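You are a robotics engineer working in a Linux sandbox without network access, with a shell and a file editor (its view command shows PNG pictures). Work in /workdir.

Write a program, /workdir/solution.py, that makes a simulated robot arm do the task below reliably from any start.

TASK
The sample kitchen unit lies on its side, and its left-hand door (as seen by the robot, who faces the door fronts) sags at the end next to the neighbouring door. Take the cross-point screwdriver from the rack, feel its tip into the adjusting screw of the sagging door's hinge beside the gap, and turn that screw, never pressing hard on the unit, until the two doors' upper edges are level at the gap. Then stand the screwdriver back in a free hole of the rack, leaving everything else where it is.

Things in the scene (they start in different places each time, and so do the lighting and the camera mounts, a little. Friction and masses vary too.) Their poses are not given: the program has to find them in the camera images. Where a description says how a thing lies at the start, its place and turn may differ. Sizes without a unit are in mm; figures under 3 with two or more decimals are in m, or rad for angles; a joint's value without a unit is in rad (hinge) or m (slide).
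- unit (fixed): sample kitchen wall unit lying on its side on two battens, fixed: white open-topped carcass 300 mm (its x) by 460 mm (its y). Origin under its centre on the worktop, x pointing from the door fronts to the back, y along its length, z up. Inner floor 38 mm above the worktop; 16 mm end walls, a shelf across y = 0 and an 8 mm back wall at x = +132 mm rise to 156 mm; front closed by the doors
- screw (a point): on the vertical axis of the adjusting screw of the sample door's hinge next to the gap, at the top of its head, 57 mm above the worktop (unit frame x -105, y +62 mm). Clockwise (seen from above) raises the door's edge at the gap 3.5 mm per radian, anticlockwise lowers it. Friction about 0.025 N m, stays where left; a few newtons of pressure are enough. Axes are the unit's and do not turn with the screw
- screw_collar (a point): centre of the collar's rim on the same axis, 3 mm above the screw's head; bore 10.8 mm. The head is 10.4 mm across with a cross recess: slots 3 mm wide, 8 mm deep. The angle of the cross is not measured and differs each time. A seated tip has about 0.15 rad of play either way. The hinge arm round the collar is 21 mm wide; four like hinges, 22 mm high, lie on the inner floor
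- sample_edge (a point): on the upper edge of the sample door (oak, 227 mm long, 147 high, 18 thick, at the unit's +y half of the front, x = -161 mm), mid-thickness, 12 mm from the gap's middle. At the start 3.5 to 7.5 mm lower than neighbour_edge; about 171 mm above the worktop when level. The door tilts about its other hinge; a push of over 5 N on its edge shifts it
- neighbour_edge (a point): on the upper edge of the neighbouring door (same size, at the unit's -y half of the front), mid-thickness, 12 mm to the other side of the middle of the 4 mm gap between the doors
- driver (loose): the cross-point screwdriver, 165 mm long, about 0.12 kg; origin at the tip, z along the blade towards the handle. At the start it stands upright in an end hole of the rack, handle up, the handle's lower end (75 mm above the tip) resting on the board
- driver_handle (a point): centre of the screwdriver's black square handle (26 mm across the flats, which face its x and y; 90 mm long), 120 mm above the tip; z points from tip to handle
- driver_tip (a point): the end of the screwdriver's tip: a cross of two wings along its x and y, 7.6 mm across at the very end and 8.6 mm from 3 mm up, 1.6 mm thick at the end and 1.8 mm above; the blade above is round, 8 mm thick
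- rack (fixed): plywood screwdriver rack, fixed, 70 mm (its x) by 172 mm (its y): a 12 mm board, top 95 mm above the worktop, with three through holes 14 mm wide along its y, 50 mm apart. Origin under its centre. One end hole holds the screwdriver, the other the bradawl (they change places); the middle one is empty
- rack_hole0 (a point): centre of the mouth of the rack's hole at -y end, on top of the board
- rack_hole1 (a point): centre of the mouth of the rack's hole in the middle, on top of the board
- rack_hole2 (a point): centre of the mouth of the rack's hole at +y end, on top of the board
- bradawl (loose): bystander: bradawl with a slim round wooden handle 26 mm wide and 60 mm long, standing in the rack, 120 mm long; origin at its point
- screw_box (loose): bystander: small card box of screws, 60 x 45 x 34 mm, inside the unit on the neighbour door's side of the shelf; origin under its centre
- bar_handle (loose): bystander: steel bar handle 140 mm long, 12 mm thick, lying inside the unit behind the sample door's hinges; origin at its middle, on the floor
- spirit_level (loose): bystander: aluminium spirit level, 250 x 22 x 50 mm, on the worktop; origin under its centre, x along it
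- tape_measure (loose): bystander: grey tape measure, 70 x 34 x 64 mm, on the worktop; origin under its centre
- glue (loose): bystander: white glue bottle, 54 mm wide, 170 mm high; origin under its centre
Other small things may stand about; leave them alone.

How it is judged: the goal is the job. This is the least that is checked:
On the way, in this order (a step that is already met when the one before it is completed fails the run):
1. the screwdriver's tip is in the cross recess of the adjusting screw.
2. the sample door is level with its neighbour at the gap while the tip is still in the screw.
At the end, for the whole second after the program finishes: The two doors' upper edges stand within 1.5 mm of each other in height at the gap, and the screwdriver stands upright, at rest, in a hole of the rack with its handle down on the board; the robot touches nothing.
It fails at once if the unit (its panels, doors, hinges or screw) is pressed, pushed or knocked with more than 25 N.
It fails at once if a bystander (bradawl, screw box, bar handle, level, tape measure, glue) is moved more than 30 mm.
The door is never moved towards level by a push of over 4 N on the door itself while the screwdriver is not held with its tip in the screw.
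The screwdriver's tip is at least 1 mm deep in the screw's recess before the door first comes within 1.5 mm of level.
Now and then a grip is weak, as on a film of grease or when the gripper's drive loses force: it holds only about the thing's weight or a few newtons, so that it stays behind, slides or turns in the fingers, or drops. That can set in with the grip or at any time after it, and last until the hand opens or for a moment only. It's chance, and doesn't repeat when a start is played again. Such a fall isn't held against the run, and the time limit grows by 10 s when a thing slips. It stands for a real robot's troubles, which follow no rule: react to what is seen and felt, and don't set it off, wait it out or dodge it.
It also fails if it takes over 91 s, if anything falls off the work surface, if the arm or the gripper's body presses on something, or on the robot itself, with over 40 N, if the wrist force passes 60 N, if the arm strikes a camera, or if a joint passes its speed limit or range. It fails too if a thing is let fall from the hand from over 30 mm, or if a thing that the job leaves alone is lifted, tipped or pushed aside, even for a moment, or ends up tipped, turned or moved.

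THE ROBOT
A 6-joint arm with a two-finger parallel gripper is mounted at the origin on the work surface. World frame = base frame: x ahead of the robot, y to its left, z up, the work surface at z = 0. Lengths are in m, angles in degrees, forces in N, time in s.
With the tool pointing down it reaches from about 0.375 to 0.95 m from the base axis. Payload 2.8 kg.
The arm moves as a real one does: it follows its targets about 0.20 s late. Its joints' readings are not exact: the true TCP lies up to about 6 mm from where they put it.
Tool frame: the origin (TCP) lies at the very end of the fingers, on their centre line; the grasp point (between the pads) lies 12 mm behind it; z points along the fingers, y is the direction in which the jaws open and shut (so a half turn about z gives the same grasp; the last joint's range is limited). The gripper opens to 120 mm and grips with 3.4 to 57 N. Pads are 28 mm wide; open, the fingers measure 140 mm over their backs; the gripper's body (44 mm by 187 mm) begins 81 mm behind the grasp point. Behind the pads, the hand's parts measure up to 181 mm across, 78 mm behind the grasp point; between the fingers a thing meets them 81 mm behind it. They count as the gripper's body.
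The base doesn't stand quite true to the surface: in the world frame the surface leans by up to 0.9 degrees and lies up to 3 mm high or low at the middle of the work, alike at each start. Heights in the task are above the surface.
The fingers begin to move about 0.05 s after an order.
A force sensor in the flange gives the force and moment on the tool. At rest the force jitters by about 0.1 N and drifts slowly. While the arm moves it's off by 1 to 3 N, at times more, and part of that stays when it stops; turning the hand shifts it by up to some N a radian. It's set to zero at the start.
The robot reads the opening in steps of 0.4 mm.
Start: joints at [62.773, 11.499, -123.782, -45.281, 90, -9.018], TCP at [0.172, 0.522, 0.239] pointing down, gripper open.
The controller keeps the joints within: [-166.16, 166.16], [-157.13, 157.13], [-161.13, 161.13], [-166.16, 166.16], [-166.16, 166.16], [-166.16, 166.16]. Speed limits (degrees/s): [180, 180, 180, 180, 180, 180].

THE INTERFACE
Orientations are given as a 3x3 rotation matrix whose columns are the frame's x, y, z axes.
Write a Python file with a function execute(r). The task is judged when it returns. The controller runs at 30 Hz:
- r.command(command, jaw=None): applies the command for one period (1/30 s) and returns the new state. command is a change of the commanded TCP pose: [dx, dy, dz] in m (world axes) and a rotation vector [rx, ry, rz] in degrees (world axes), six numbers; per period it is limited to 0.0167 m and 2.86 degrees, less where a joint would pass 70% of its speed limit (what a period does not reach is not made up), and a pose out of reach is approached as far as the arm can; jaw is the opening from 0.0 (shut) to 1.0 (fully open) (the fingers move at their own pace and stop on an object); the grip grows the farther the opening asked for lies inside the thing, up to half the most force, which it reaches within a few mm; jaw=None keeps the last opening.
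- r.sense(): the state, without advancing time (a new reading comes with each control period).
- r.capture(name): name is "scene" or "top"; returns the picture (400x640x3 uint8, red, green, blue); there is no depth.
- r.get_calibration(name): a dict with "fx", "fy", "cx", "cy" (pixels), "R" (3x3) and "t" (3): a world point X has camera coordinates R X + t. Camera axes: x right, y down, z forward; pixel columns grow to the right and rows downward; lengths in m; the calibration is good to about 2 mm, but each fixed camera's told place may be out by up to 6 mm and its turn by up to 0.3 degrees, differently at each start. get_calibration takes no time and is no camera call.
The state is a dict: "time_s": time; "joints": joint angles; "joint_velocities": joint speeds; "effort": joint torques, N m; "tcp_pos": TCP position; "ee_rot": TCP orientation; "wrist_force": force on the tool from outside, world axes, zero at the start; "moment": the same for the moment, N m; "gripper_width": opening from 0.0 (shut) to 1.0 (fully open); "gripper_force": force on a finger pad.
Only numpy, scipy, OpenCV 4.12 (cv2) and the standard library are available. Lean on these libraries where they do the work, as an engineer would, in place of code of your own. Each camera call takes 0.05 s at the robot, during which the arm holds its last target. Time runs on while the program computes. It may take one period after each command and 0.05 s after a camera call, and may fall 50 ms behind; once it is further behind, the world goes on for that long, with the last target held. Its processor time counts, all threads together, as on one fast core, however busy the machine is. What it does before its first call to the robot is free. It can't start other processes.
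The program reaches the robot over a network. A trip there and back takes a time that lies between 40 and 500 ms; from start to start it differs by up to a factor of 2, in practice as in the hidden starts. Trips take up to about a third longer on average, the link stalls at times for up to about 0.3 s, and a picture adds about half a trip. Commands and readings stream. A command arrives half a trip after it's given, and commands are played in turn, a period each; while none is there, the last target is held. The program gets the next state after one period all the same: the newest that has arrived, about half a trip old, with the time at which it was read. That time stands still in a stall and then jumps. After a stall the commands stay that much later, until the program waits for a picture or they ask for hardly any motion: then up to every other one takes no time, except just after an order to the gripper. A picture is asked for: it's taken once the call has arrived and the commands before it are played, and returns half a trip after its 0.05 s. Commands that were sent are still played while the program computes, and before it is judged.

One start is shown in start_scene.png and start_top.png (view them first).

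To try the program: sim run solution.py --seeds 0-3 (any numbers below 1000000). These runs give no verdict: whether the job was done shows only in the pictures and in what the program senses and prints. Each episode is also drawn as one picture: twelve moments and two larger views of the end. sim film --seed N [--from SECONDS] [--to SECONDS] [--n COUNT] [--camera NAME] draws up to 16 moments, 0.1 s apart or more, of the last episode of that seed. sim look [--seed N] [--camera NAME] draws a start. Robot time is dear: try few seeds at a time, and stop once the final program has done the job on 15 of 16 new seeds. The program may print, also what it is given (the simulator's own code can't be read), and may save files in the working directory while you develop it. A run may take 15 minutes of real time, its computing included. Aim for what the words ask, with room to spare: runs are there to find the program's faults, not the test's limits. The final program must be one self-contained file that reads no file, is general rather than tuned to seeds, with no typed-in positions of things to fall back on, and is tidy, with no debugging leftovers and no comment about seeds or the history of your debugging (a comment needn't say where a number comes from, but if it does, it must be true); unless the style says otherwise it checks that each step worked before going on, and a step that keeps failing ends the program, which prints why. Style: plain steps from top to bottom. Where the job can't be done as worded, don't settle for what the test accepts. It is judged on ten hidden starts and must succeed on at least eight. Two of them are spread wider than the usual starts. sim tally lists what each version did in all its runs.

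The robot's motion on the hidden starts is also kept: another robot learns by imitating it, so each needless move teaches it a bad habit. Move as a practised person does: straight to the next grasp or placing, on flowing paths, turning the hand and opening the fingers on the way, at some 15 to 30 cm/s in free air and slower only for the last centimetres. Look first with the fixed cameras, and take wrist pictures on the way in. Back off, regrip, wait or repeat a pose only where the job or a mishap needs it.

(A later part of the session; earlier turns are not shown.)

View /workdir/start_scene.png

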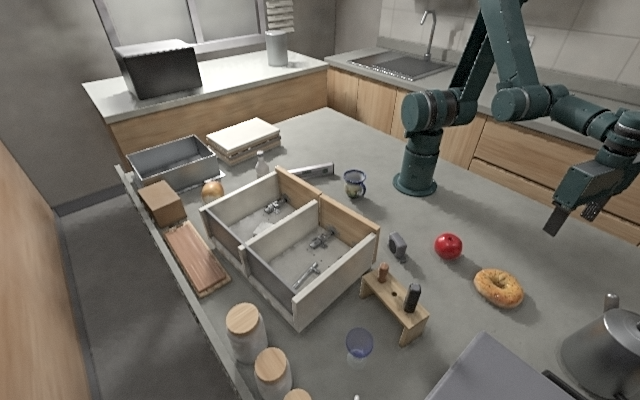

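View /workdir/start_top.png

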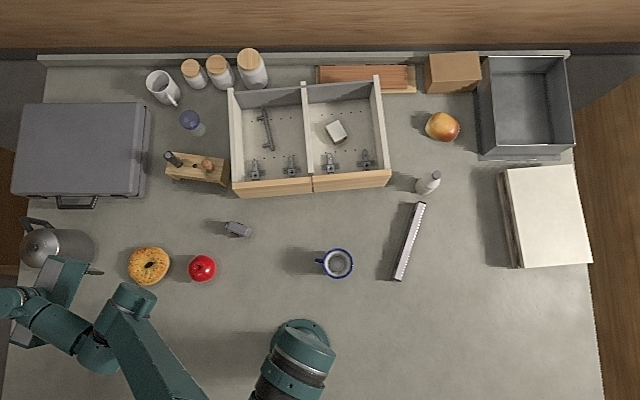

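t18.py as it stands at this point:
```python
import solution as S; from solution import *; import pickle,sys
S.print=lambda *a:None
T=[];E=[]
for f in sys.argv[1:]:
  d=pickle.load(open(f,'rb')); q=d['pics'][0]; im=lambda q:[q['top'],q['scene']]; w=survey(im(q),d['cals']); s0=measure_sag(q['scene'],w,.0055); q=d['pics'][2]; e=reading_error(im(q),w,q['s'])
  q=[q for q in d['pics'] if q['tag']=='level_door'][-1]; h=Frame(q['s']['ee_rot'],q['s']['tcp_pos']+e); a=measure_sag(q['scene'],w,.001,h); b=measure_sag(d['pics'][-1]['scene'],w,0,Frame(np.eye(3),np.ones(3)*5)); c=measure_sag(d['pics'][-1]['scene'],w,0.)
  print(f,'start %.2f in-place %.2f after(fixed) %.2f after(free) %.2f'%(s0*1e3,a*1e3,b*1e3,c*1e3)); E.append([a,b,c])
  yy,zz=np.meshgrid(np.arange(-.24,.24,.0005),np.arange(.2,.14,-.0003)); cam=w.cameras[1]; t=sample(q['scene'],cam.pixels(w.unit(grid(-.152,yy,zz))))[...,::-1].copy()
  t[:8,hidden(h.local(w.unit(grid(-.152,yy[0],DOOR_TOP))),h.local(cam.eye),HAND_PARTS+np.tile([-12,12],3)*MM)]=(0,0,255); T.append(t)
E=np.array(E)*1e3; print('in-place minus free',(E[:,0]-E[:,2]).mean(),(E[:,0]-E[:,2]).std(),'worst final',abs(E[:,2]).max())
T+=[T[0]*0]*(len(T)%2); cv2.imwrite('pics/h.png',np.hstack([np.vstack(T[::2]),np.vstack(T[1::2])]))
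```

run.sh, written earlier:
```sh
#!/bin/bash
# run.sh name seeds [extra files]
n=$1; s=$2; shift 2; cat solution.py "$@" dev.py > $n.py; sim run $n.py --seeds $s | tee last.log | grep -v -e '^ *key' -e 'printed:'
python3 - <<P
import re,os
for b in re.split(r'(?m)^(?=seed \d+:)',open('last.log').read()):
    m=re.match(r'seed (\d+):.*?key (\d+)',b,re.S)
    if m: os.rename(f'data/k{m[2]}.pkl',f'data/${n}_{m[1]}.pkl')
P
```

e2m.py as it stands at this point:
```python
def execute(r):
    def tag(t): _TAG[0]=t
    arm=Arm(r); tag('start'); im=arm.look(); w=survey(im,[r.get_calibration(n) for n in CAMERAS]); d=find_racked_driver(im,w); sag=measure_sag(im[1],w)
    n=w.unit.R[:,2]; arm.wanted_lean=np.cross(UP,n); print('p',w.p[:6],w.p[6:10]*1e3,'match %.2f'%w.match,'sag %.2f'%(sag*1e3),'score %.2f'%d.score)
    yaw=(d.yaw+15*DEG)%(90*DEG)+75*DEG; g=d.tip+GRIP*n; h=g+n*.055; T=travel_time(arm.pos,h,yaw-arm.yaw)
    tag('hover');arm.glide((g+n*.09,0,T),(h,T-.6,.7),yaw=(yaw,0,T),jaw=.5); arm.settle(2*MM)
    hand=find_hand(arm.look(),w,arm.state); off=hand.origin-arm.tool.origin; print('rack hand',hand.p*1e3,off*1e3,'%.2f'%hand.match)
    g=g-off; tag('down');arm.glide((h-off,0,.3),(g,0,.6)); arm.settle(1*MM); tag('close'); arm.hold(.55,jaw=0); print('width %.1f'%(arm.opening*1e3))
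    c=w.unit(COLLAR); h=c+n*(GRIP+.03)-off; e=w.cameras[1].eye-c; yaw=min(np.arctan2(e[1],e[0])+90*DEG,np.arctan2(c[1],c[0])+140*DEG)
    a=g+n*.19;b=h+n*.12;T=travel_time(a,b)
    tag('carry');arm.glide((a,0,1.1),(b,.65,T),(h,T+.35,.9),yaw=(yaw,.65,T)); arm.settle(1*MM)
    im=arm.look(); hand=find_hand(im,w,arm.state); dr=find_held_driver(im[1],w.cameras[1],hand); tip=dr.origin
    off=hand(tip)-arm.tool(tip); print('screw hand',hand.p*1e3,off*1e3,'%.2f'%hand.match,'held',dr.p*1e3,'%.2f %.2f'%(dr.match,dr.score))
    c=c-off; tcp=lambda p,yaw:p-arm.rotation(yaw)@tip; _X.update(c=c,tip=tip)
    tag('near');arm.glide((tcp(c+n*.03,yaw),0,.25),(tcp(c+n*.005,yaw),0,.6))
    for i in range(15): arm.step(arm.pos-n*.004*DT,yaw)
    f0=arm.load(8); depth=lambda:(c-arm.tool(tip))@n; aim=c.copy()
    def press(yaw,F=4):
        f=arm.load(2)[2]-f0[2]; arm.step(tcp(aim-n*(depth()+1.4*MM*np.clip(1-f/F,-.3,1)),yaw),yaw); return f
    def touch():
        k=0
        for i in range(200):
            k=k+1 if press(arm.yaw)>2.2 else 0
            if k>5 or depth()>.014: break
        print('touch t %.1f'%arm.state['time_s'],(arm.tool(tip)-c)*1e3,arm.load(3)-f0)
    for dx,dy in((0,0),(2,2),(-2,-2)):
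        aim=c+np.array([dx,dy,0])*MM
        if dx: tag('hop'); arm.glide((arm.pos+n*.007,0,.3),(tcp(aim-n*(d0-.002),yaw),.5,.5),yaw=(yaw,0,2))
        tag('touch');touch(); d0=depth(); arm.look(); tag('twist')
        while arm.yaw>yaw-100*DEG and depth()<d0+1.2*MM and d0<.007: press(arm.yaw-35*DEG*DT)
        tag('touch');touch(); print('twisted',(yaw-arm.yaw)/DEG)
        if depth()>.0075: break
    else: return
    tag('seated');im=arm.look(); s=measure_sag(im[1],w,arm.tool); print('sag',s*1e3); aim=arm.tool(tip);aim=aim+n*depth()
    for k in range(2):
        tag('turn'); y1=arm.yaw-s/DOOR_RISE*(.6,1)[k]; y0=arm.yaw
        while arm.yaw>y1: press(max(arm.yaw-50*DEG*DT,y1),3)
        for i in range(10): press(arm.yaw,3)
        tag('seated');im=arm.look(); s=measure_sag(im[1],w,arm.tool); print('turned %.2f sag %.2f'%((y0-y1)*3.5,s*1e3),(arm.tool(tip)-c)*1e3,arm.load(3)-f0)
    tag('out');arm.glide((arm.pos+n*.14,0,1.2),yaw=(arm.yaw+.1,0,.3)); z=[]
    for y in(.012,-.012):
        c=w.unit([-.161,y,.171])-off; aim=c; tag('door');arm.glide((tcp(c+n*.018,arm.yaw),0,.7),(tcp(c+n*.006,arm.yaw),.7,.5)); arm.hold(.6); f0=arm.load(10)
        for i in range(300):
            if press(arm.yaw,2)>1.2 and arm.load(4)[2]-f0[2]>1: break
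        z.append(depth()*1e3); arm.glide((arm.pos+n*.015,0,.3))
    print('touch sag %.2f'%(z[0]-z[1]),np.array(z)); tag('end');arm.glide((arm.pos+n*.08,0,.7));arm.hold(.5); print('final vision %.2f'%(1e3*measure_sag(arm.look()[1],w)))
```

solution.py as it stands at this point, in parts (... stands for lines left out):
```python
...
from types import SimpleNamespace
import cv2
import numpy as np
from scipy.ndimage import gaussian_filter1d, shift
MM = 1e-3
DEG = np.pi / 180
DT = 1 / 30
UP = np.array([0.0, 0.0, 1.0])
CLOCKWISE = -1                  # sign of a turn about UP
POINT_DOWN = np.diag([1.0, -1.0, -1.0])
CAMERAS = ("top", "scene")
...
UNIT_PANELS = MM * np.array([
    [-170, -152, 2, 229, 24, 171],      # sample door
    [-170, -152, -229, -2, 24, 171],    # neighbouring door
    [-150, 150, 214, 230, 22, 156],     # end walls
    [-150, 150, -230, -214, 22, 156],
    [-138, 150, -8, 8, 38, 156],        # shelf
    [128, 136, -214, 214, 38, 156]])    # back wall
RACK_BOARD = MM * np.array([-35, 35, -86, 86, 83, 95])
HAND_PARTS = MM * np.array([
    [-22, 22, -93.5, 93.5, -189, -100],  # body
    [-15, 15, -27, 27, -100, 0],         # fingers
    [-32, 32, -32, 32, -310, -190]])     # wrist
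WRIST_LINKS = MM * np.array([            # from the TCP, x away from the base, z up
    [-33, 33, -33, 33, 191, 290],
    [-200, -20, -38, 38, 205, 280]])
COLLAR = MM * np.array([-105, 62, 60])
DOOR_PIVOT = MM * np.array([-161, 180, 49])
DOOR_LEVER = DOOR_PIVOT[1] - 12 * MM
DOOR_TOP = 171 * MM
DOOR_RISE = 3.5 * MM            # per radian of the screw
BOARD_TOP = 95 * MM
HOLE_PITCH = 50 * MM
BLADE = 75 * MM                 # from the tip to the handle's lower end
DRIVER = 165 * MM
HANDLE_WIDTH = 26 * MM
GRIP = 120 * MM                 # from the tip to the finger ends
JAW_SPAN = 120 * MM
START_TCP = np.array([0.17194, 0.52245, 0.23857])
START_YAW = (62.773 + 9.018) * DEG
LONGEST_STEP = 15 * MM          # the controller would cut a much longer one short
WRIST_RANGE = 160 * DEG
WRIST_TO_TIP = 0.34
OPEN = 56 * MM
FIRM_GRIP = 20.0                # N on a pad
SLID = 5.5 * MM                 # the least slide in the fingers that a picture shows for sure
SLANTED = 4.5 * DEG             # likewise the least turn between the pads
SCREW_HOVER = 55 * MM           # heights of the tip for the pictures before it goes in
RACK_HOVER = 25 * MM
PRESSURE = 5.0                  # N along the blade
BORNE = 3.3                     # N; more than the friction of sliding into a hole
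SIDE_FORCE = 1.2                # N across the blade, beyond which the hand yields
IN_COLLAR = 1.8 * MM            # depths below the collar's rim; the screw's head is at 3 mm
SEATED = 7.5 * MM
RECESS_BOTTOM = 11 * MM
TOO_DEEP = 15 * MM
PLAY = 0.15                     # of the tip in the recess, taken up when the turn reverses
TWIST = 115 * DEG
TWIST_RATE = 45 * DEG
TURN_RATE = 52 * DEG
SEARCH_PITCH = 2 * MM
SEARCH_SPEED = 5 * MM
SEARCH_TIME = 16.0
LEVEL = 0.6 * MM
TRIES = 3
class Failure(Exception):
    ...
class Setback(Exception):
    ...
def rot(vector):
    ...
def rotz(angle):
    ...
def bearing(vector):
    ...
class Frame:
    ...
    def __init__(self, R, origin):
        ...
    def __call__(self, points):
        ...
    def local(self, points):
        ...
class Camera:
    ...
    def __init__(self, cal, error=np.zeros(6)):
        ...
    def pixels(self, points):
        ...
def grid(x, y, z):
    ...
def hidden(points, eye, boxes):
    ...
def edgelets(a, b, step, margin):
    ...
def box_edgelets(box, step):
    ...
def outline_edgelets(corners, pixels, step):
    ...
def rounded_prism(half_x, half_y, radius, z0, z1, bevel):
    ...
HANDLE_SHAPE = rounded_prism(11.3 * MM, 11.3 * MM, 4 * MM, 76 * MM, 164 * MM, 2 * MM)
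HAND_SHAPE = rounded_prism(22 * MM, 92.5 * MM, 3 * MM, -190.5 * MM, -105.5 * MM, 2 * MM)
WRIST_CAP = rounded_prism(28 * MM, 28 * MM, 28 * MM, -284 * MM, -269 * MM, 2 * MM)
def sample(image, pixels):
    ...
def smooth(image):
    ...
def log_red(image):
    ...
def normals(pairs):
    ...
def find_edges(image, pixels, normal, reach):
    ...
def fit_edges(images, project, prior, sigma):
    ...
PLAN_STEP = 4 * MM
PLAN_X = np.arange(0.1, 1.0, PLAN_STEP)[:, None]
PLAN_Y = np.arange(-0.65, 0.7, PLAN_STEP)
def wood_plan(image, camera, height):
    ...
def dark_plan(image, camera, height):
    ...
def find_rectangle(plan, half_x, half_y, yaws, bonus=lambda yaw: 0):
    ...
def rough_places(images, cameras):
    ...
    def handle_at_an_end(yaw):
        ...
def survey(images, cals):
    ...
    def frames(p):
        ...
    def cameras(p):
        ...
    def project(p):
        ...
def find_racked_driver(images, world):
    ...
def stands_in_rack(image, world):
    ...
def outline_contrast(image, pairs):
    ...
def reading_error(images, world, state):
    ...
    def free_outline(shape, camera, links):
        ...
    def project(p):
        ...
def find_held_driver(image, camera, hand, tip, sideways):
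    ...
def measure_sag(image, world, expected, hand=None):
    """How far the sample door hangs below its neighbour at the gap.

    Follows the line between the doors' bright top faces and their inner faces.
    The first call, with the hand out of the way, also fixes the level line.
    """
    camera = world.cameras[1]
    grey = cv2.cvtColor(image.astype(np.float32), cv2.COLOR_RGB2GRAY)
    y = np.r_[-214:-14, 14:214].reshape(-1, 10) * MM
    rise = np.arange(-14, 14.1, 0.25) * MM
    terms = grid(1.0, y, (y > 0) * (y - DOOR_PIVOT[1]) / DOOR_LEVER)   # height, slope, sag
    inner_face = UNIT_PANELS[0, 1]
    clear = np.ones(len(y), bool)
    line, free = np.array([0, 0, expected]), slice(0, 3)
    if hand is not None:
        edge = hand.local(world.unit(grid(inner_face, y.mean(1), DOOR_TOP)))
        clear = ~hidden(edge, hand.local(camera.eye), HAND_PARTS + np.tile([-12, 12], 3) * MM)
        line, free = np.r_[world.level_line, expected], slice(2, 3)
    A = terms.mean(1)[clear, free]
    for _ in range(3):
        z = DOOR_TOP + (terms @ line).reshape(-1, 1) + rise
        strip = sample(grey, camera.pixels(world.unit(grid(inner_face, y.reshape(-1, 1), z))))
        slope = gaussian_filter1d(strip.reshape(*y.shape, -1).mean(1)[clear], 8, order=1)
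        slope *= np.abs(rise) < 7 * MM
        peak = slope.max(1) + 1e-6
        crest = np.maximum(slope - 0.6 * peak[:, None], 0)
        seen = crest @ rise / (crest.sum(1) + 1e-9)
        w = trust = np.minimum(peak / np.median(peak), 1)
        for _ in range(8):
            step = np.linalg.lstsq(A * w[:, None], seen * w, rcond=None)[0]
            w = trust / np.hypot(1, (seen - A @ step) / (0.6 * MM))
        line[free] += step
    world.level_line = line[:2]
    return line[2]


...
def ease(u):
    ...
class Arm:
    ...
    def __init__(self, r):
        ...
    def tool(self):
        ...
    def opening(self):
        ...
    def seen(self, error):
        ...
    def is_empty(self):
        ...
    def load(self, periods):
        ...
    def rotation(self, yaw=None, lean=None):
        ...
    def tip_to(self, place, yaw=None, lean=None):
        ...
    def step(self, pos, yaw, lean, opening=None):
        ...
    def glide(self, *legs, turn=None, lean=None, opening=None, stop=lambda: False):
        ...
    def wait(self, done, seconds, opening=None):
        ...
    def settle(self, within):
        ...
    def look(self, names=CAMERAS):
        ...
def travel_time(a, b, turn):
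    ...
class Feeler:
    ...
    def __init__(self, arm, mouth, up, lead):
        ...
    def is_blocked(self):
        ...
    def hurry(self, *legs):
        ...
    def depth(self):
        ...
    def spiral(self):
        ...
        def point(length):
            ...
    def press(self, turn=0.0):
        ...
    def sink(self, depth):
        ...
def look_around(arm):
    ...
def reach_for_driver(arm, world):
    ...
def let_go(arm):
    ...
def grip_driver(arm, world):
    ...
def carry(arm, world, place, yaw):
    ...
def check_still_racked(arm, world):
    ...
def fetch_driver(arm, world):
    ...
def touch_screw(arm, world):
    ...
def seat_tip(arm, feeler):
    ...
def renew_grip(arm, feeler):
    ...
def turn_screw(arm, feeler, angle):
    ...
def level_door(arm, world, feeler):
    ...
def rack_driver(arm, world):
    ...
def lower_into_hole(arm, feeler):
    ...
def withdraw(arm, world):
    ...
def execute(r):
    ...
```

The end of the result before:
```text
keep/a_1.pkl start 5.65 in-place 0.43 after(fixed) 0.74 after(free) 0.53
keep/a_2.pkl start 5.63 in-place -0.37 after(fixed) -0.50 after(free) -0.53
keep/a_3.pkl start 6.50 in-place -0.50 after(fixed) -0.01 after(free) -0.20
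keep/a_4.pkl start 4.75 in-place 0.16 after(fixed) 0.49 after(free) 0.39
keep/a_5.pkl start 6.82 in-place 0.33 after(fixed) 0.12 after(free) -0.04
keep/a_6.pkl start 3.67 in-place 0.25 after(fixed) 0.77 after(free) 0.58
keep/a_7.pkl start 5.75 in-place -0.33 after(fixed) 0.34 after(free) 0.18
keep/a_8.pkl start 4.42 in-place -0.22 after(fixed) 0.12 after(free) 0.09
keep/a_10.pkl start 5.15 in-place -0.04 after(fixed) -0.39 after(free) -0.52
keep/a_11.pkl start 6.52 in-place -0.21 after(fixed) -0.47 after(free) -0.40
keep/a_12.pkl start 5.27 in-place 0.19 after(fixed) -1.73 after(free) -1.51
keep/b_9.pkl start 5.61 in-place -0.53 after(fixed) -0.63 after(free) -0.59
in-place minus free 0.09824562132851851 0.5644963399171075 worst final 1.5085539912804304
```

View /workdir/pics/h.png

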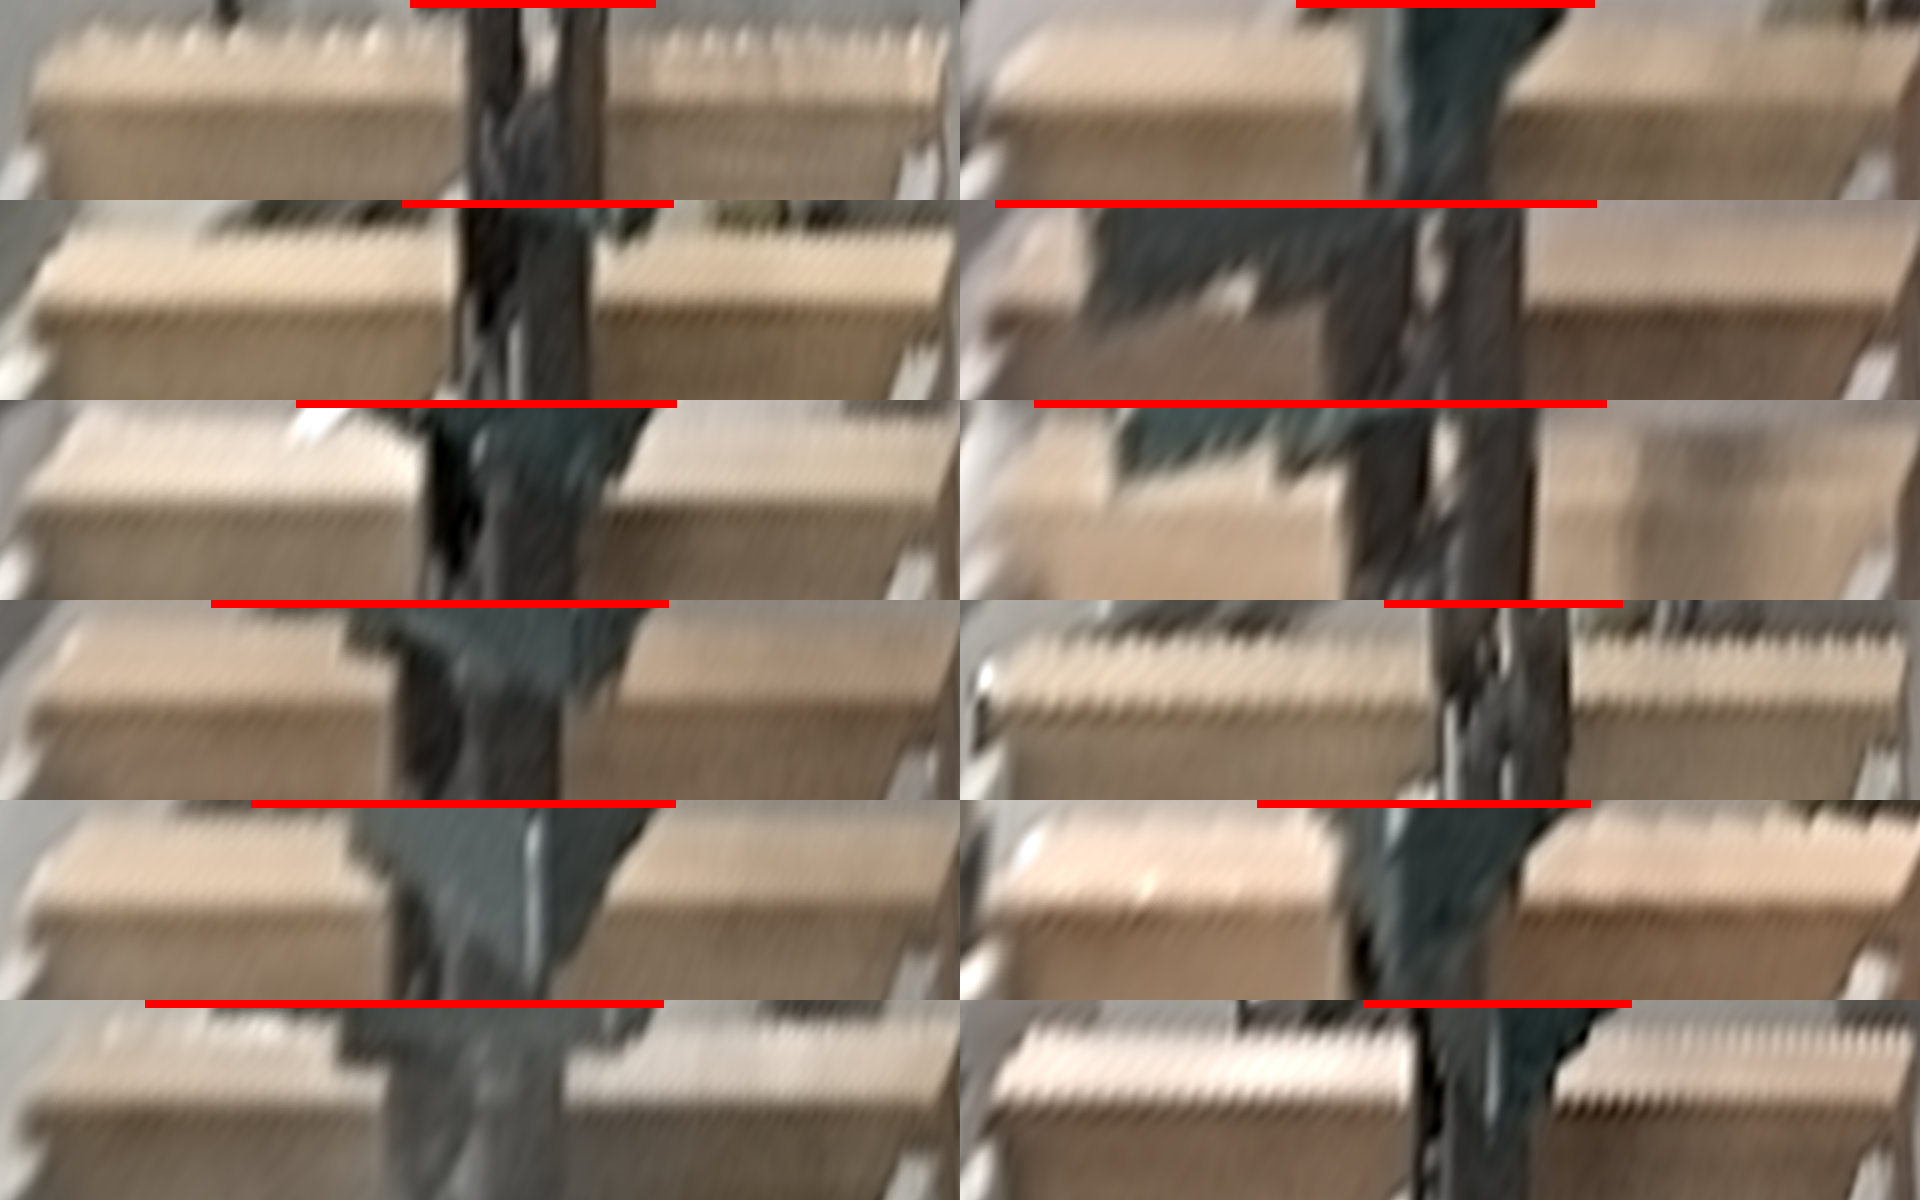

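```bash
cd /workdir; cat > t19.py <<'E'
import solution as S; from solution import *; import pickle,sys
np.set_printoptions(precision=2,suppress=True,linewidth=220)
d=pickle.load(open('keep/a_12.pkl','rb')); q=d['pics'][0]; w=survey([q['top'],q['scene']],d['cals']); T=[]; measure_sag(q['scene'],w,.0055)
for q in d['pics']:
    print(q['tag'],measure_sag(q['scene'],w,.002,Frame(q['s']['ee_rot'],q['s']['tcp_pos']))*1e3)
    yy,zz=np.meshgrid(np.arange(-.24,.24,.0004),np.arange(.2,.14,-.0003)); t=sample(q['scene'],w.cameras[1].pixels(w.unit(grid(-.152,yy,zz))))[...,::-1].copy(); t[100,::8]=(0,0,255); T.append(t)
cv2.imwrite('pics/h.png',np.vstack(T))
for l in d['log']:
    if 16.8<l['time_s']<17.9: print('%.2f'%l['time_s'],(l['tcp_pos']+l['ee_rot']@d['tip']-d['c'])*1e3,'%.1f'%(bearing(l['ee_rot'][:,0])/DEG),l['wrist_force'],l['moment'])
E
python3 t19.py
```

View /workdir/pics/h.png

```text
look_around 5.273205469466221
reach_for_driver 2.0
touch_screw 5.035351879488451
level_door 5.323948622851145
level_door 0.18807575363723086
rack_driver 2.0
withdraw 2.0
16.83 [ -0.23  -0.89 -10.03] -2.0 [-3.18 -2.58  7.74] [-1.49  0.8   0.1 ]
17.11 [ -0.28  -0.94 -10.06] -3.6 [-2.98 -3.14  6.77] [-1.54  0.83  0.09]
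17.13 [ -0.27  -0.93 -10.05] -3.6 [-3.13 -2.89  6.84] [-1.53  0.82  0.08]
17.17 [ -0.3   -0.93 -10.07] -3.6 [-3.24 -3.05  6.76] [-1.55  0.83  0.09]
17.20 [ -0.28  -0.94 -10.06] -3.6 [-3.26 -3.11  6.52] [-1.53  0.83  0.09]
17.23 [ -0.28  -0.94 -10.06] -3.6 [-2.8  -3.22  6.47] [-1.55  0.83  0.09]
17.27 [ -0.28  -0.95 -10.05] -3.7 [-3.09 -3.08  6.49] [-1.55  0.82  0.09]
17.30 [ -0.3   -0.92 -10.07] -3.7 [-3.06 -2.95  6.59] [-1.55  0.82  0.09]
17.33 [ -0.3   -0.95 -10.08] -3.7 [-3.29 -3.23  6.2 ] [-1.54  0.82  0.09]
17.37 [ -0.29  -0.93 -10.06] -3.7 [-3.22 -3.11  6.37] [-1.54  0.83  0.09]
17.41 [ -0.29  -0.92 -10.07] -3.7 [-3.31 -2.95  6.45] [-1.54  0.82  0.1 ]
17.43 [ -0.38  -0.93 -10.06] -3.7 [-2.91 -3.54  5.07] [-1.57  0.69  0.09]
17.47 [-0.93 -0.82 -9.91] -3.7 [-0.46 -3.84 -0.94] [-1.78 -0.22  0.09]
17.51 [-1.81 -0.17 -9.08] -3.7 [ 1.89 -2.92 -3.62] [-1.56 -0.88  0.1 ]
17.53 [-2.12 -0.06 -7.8 ] -3.7 [ 2.1  -2.41 -2.8 ] [-1.41 -0.93  0.08]
17.57 [-1.97 -0.08 -5.09] -3.8 [ 2.61 -1.87 -1.95] [-1.22 -0.81  0.06]
17.60 [-1.84  0.17 -1.87] -3.8 [ 0.07 -2.86 -0.49] [-0.72 -0.2   0.05]
17.62 [-1.96  1.11  0.56] -3.8 [-0.95 -0.1  -1.37] [-0.38  0.01  0.05]
17.67 [-2.35  2.69  4.77] -3.8 [-0.62  1.68 -1.59] [ 0.12 -0.04  0.01]
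17.70 [-2.62  2.43  8.74] -3.8 [-0.73  0.89 -0.64] [-0.04 -0.02  0.02]
17.73 [-2.48  2.25 13.26] -3.8 [-1.02  0.7  -2.44] [-0.16 -0.01  0.05]
17.77 [-2.15  2.48 18.14] -3.8 [-0.96  1.73 -1.32] [-0.03 -0.05  0.03]
17.80 [-1.97  2.33 23.3 ] -3.8 [-0.82  1.18 -1.12] [-0.06 -0.01  0.03]
17.83 [-1.84  2.17 28.65] -3.8 [-1.51  0.4  -1.32] [-0.06 -0.05  0.05]
17.86 [-1.68  2.19 32.83] -3.8 [-1.78  1.1  -1.11] [-0.05 -0.05  0.06]
17.89 [-1.6   2.26 38.49] -3.8 [-0.04  1.48 -1.  ] [-0.06 -0.    0.02]
```

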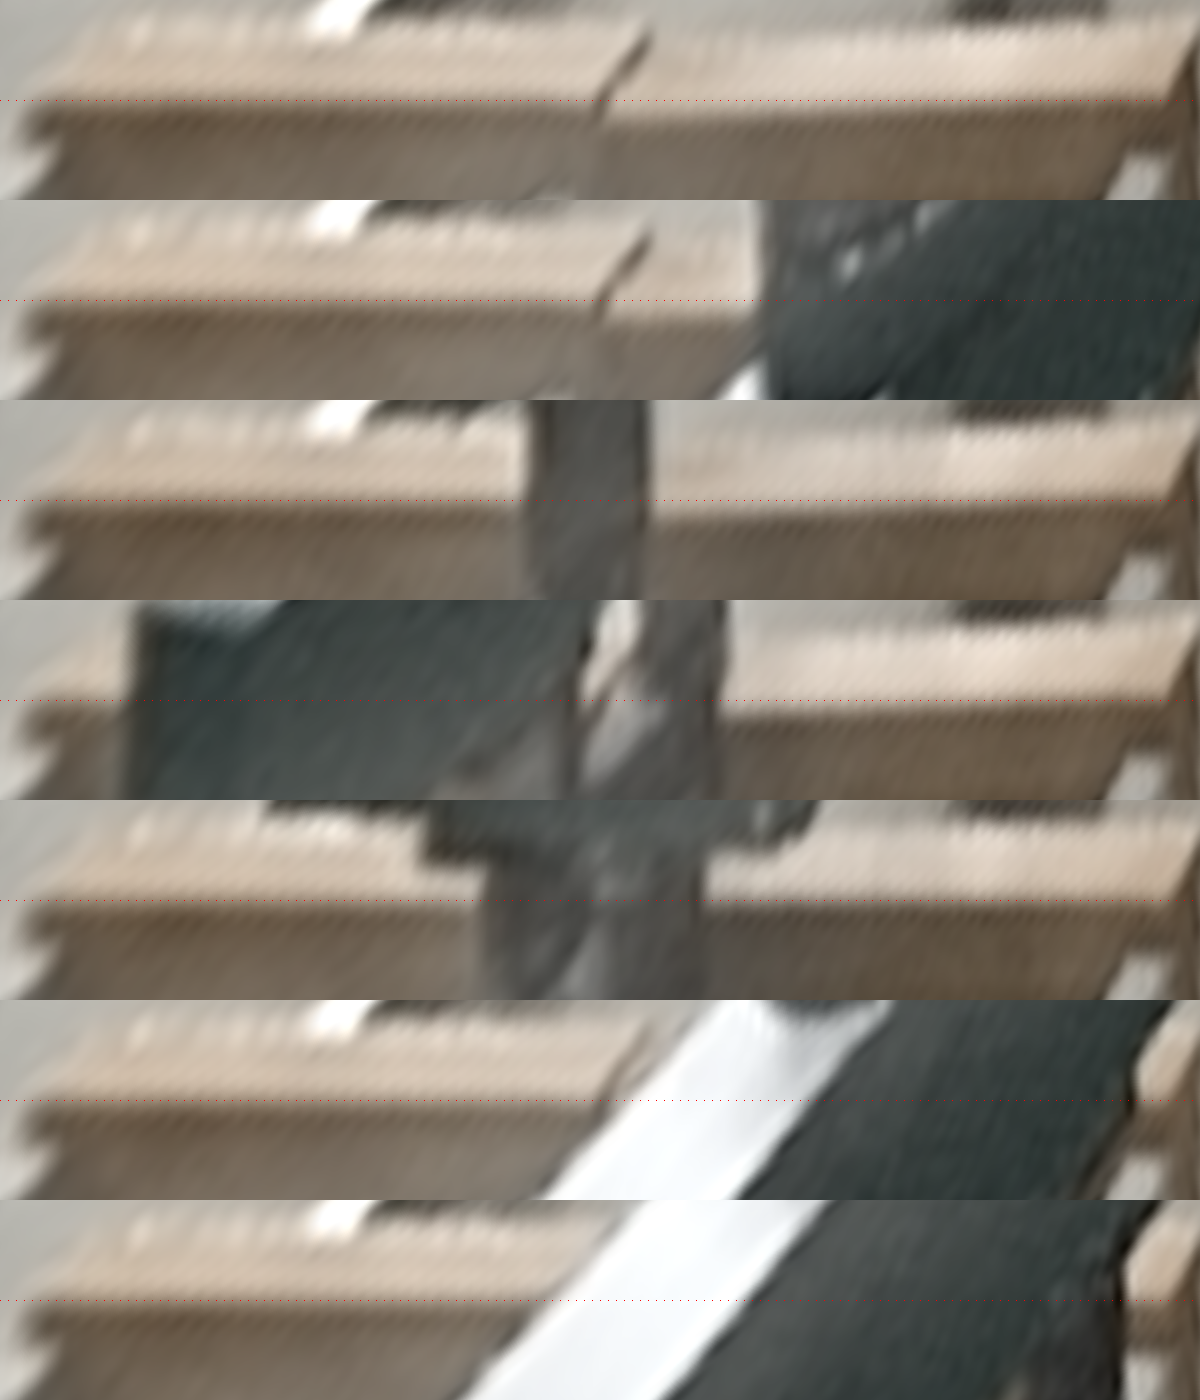

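```bash
cd /workdir; sed -i 's/np.tile(\[-12, 12\], 3)/np.tile([-6, 6], 3)/' solution.py; python3 t18.py keep/a_{1,2,3,4,5,6,7,8,10,11}.pkl keep/b_9.pkl | tail -1
cat > f1.py <<'E'

_ts=touch_screw
def touch_screw(arm,world):
    if not hasattr(arm,'inj'):
        arm.inj=True; r=arm.r
        class P:
            weak=True; first=True
            def __getattr__(s,k): return getattr(r,k)
            def command(s,c,jaw=None):
                if jaw is not None: s.weak=False
                if s.first: jaw=25.9/120; s.first=False
                st=dict(r.command(c,jaw))
                if s.weak: st['true_gf']=st['gripper_force']; st['gripper_force']=28.
                return st
        arm.r=P()
    return _ts(arm,world)
E
cat > f2.py <<'E'

_gd=grip_driver
def grip_driver(arm,world):
    if hasattr(arm,'inj'):
        t=world.driver.tip; world.driver.tip=t+.013*UP; _gd(arm,world); world.driver.tip=t; return
    _gd(arm,world); arm.inj=True; r=arm.r; z=arm.pos[2]
    class P:
        k=0
        def __getattr__(s,k): return getattr(r,k)
        def command(s,c,jaw=None):
            if s.k==0: jaw=36/120; s.k=1
            if s.k==1 and arm.state['tcp_pos'][2]>z+.02: jaw=0.; s.k=2
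            return r.command(c,jaw)
    arm.r=P()
E
cat > f3.py <<'E'

_ld=level_door
def level_door(arm,world,feeler):
    _ld(arm,world,feeler); n=world.up; arm.glide((arm.pos+n*.14,0,1.)); z=[]
    for y in(.012,-.012):
        c=world.unit([-.161,y,.171])-world.screw_error; arm.glide((arm.tip_to(c+n*.02),0,.7)); arm.wait(lambda:0,.6); f=Feeler(arm,c+n*.002,n,1*MM)
        for i in range(300):
            f.press()
            if arm.load(4)[2]-f.zero[2]>1.3: break
        z.append(f.depth*1e3); arm.glide((arm.pos+n*.02,0,.3))
    print('touch sag %.2f'%(z[0]-z[1]),z)
E
./run.sh f1t 13 f1.py; ./run.sh f2t 14 f2.py; ./run.sh f3t 6 f3.py
```

```text
in-place minus free -0.024044244744987484 0.32912240376594754 worst final 0.5884337823116433
seed 13: ran (28.58 s, 0.76 s of it while the program computed)
  peaks (forces smoothed over 0.04 s; joint_speed as a share of its limit): {'wrist_N': 7.29, 'joint_speed': 0.39}
    survey [ 0.66 -0.14 -0.  ] [0.5  0.25 0.  ] match 0.89 score 0.68
    the door sags 6.7 mm
       hand [ 2.33  4.37  0.35 -3.78] 0.85
    grip t 5.9 width 25.8 force 28.3
       hand [1.93 2.96 1.22 1.13] 0.89
       held z -0.3 x -2.5 tipx -2.5 score 0.42 tip 0.05
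    touch t 12.8 [ 1.2  -0.64 -3.94]
    drop t 14.1 [-2.64  0.36 -7.84] yaw -39 way -1 searched 0.0
    t 14.3 sag 7.20 [-1.91  0.27 -9.18] yaw 93 push 0.8 gf 28.0
    t 17.3 sag 0.17 [ -0.05   1.16 -11.65] yaw -25 push 6.3 gf 28.0
    the doors are level to 0.2 mm
       held z -2.6 x 1.0 tipx 1.0 score 0.63 tip 0.18
    set down t 25.4 [  0.6   -0.04 -74.58] searched 0.0 [-2.6  -0.62  7.66 -0.16  0.54 -0.01]
    stands 0.36
    done
seed 13 drawn, picture: /workdir/pics/film_40_13.png
1 run
seed 14: stopped at 101.01 s: out of time (101.01 s, 0.85 s of it while the program computed)
  peaks (forces smoothed over 0.04 s; joint_speed as a share of its limit): {'wrist_N': 17.16, 'joint_speed': 0.39}
    survey [ 0.67 -0.06 -0.  ] [0.5  0.27 0.  ] match 0.89 score 0.59
    the door sags 5.2 mm
       hand [-0.89  5.31  2.23 -1.29] 0.81
    grip t 5.9 width 25.8 force 28.4
    stands 0.28
    grip t 9.5 width 25.8 force 28.4
       hand [1.62 6.45 0.79 1.24] 0.77
       held z -18.8 x -1.0 tipx -1.0 score 0.19 tip 0.00
    touch t 14.2 [ 5.24 -2.42  9.43]
    drop t 16.4 [ 0.39 -2.54  2.4 ] yaw -56 way -1 searched 6.2
    can't feel the screw's recess
       held z 13.3 x -0.1 tipx -0.1 score 0.36 tip 0.00
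       held z 1.3 x 1.5 tipx 2.1 score 0.50 tip 0.12
    set down t 48.4 [  0.06  -0.   -74.99] searched 0.0 [-5.38 -1.72 10.01 -0.43  1.71  0.01]
    grip t 49.9 width 25.8 force 28.4
       hand [1.7  6.19 0.91 1.78] 0.78
       held z -13.7 x -2.0 tipx -2.0 score 0.19 tip 0.00
    touch t 55.5 [ 1.2 -0.5  3.4]
    can't feel the screw's recess
       held z 15.2 x -2.4 tipx -2.4 score 0.38 tip 0.00
    set down t 82.8 [ -0.92  -3.12 -75.71] searched 17.7 [-2.33 -0.44  7.95 -0.23  0.65 -0.01]
    grip t 84.2 width 25.8 force 28.3
       hand [1.76 6.1  0.91 2.  ] 0.79
       held z -3.9 x -2.1 tipx -2.1 score 0.21 tip 0.00
    touch t 89.7 [ 0.8  -0.57  3.94]
seed 14 drawn, picture: /workdir/pics/film_41_14.png
1 run
seed 6: ran (39.55 s, 0.75 s of it while the program computed)
  peaks (forces smoothed over 0.04 s; joint_speed as a share of its limit): {'wrist_N': 17.94, 'joint_speed': 0.44}
    survey [ 0.64 -0.19  0.  ] [0.41 0.29 0.  ] match 0.90 score 0.62
    the door sags 3.7 mm
       hand [ 2.19  2.53 -1.09  3.11] 0.80
    grip t 5.1 width 25.8 force 28.3
       hand [4.58 1.82 0.92 2.33] 0.78
       held z -3.1 x -0.4 tipx -0.0 score 0.48 tip 0.09
    touch t 11.7 [ 0.58 -0.58 -2.36]
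    drop t 13.1 [-0.02 -0.35 -4.92] yaw -32 way -1 searched 0.0
    drop t 14.2 [-1.92  0.37 -7.78] yaw -67 way -1 searched 0.0
    t 14.4 sag 3.74 [-1.97  0.28 -9.36] yaw 59 push 0.8 gf 28.4
    t 16.2 sag -0.55 [ -0.95  -0.2  -12.48] yaw -3 push 5.6 gf 28.4
    the doors are level to 0.6 mm
    touch sag 0.56 [np.float64(3.924389711551385), np.float64(3.3693038162227587)]
       held z -0.1 x -1.0 tipx -0.9 score 0.53 tip 0.16
    set down t 36.6 [  0.17   0.02 -74.6 ] searched 0.0 [-8.09 -3.13 15.55 -0.94  2.24  0.  ]
    stands 0.22
    done
seed 6 drawn, picture: /workdir/pics/film_42_6.png
1 run
```

```bash
cd /workdir; cp data/f2t_14.pkl keep/c_14.pkl; cp data/f1t_13.pkl keep/c_13.pkl;  cp data/f3t_6.pkl keep/c_6.pkl; cat > t20.py <<'E'
import solution as S; from solution import *; import pickle,sys
S.print=lambda *a:None
A=[];B=[];C=[]
for f in 'c_14 c_13 c_6 b_9 a_12 a_11 a_10 a_8 a_7 a_5'.split():
  d=pickle.load(open(f'keep/{f}.pkl','rb')); q0=d['pics'][0]; im=lambda q:[q['top'],q['scene']]; w=survey(im(q0),d['cals']); c=w.cameras[1]
  qs=[q for q in d['pics'] if q['tag']=='touch_screw'][0]; qr=[q for q in d['pics'] if q['tag']=='rack_driver'][0]; col=[]
  for q,e in((qs,reading_error(im(qs),w,qs['s'])),(qr,reading_error(im(d['pics'][1]),w,d['pics'][1]['s']))):
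    h=Frame(q['s']['ee_rot'],q['s']['tcp_pos']+e); z=-h.R[:,2]; x=np.cross(z,c.eye-h.origin); x/=np.linalg.norm(x); C.append((f,q['scene'],q0['scene'],c,h))
    uv=c.pixels(h.origin+np.arange(-90,90)[None,:,None]*x/3e3+np.arange(20,-450,-1)[:,None,None]*z/3e3)
    col+=[sample(q['scene'],uv)[...,::-1],np.clip(128+150*(np.log(sample(smooth(q['scene']),uv)+20)-np.log(sample(smooth(q0['scene']),uv)+20)),0,255).astype(np.uint8)[...,::-1]]
  A.append(np.vstack(col))
cv2.imwrite('pics/h.png',np.hstack(A)); pickle.dump(C,open('data/C.pkl','wb'))
print([round(l['true_gf'],1) for l in pickle.load(open('keep/c_13.pkl','rb'))['log'] if 'true_gf' in l][::40])
E
python3 t20.py
```

View /workdir/pics/h.png

```text
cp: cannot stat 'data/f2t_14.pkl': No such file or directory
Traceback (most recent call last):
  File "/workdir/t20.py", line 5, in <module>
    d=pickle.load(open(f'keep/{f}.pkl','rb')); q0=d['pics'][0]; im=lambda q:[q['top'],q['scene']]; w=survey(im(q0),d['cals']); c=w.cameras[1]
                  ~~~~^^^^^^^^^^^^^^^^^^^^^^
FileNotFoundError: [Errno 2] No such file or directory: 'keep/c_14.pkl'
```

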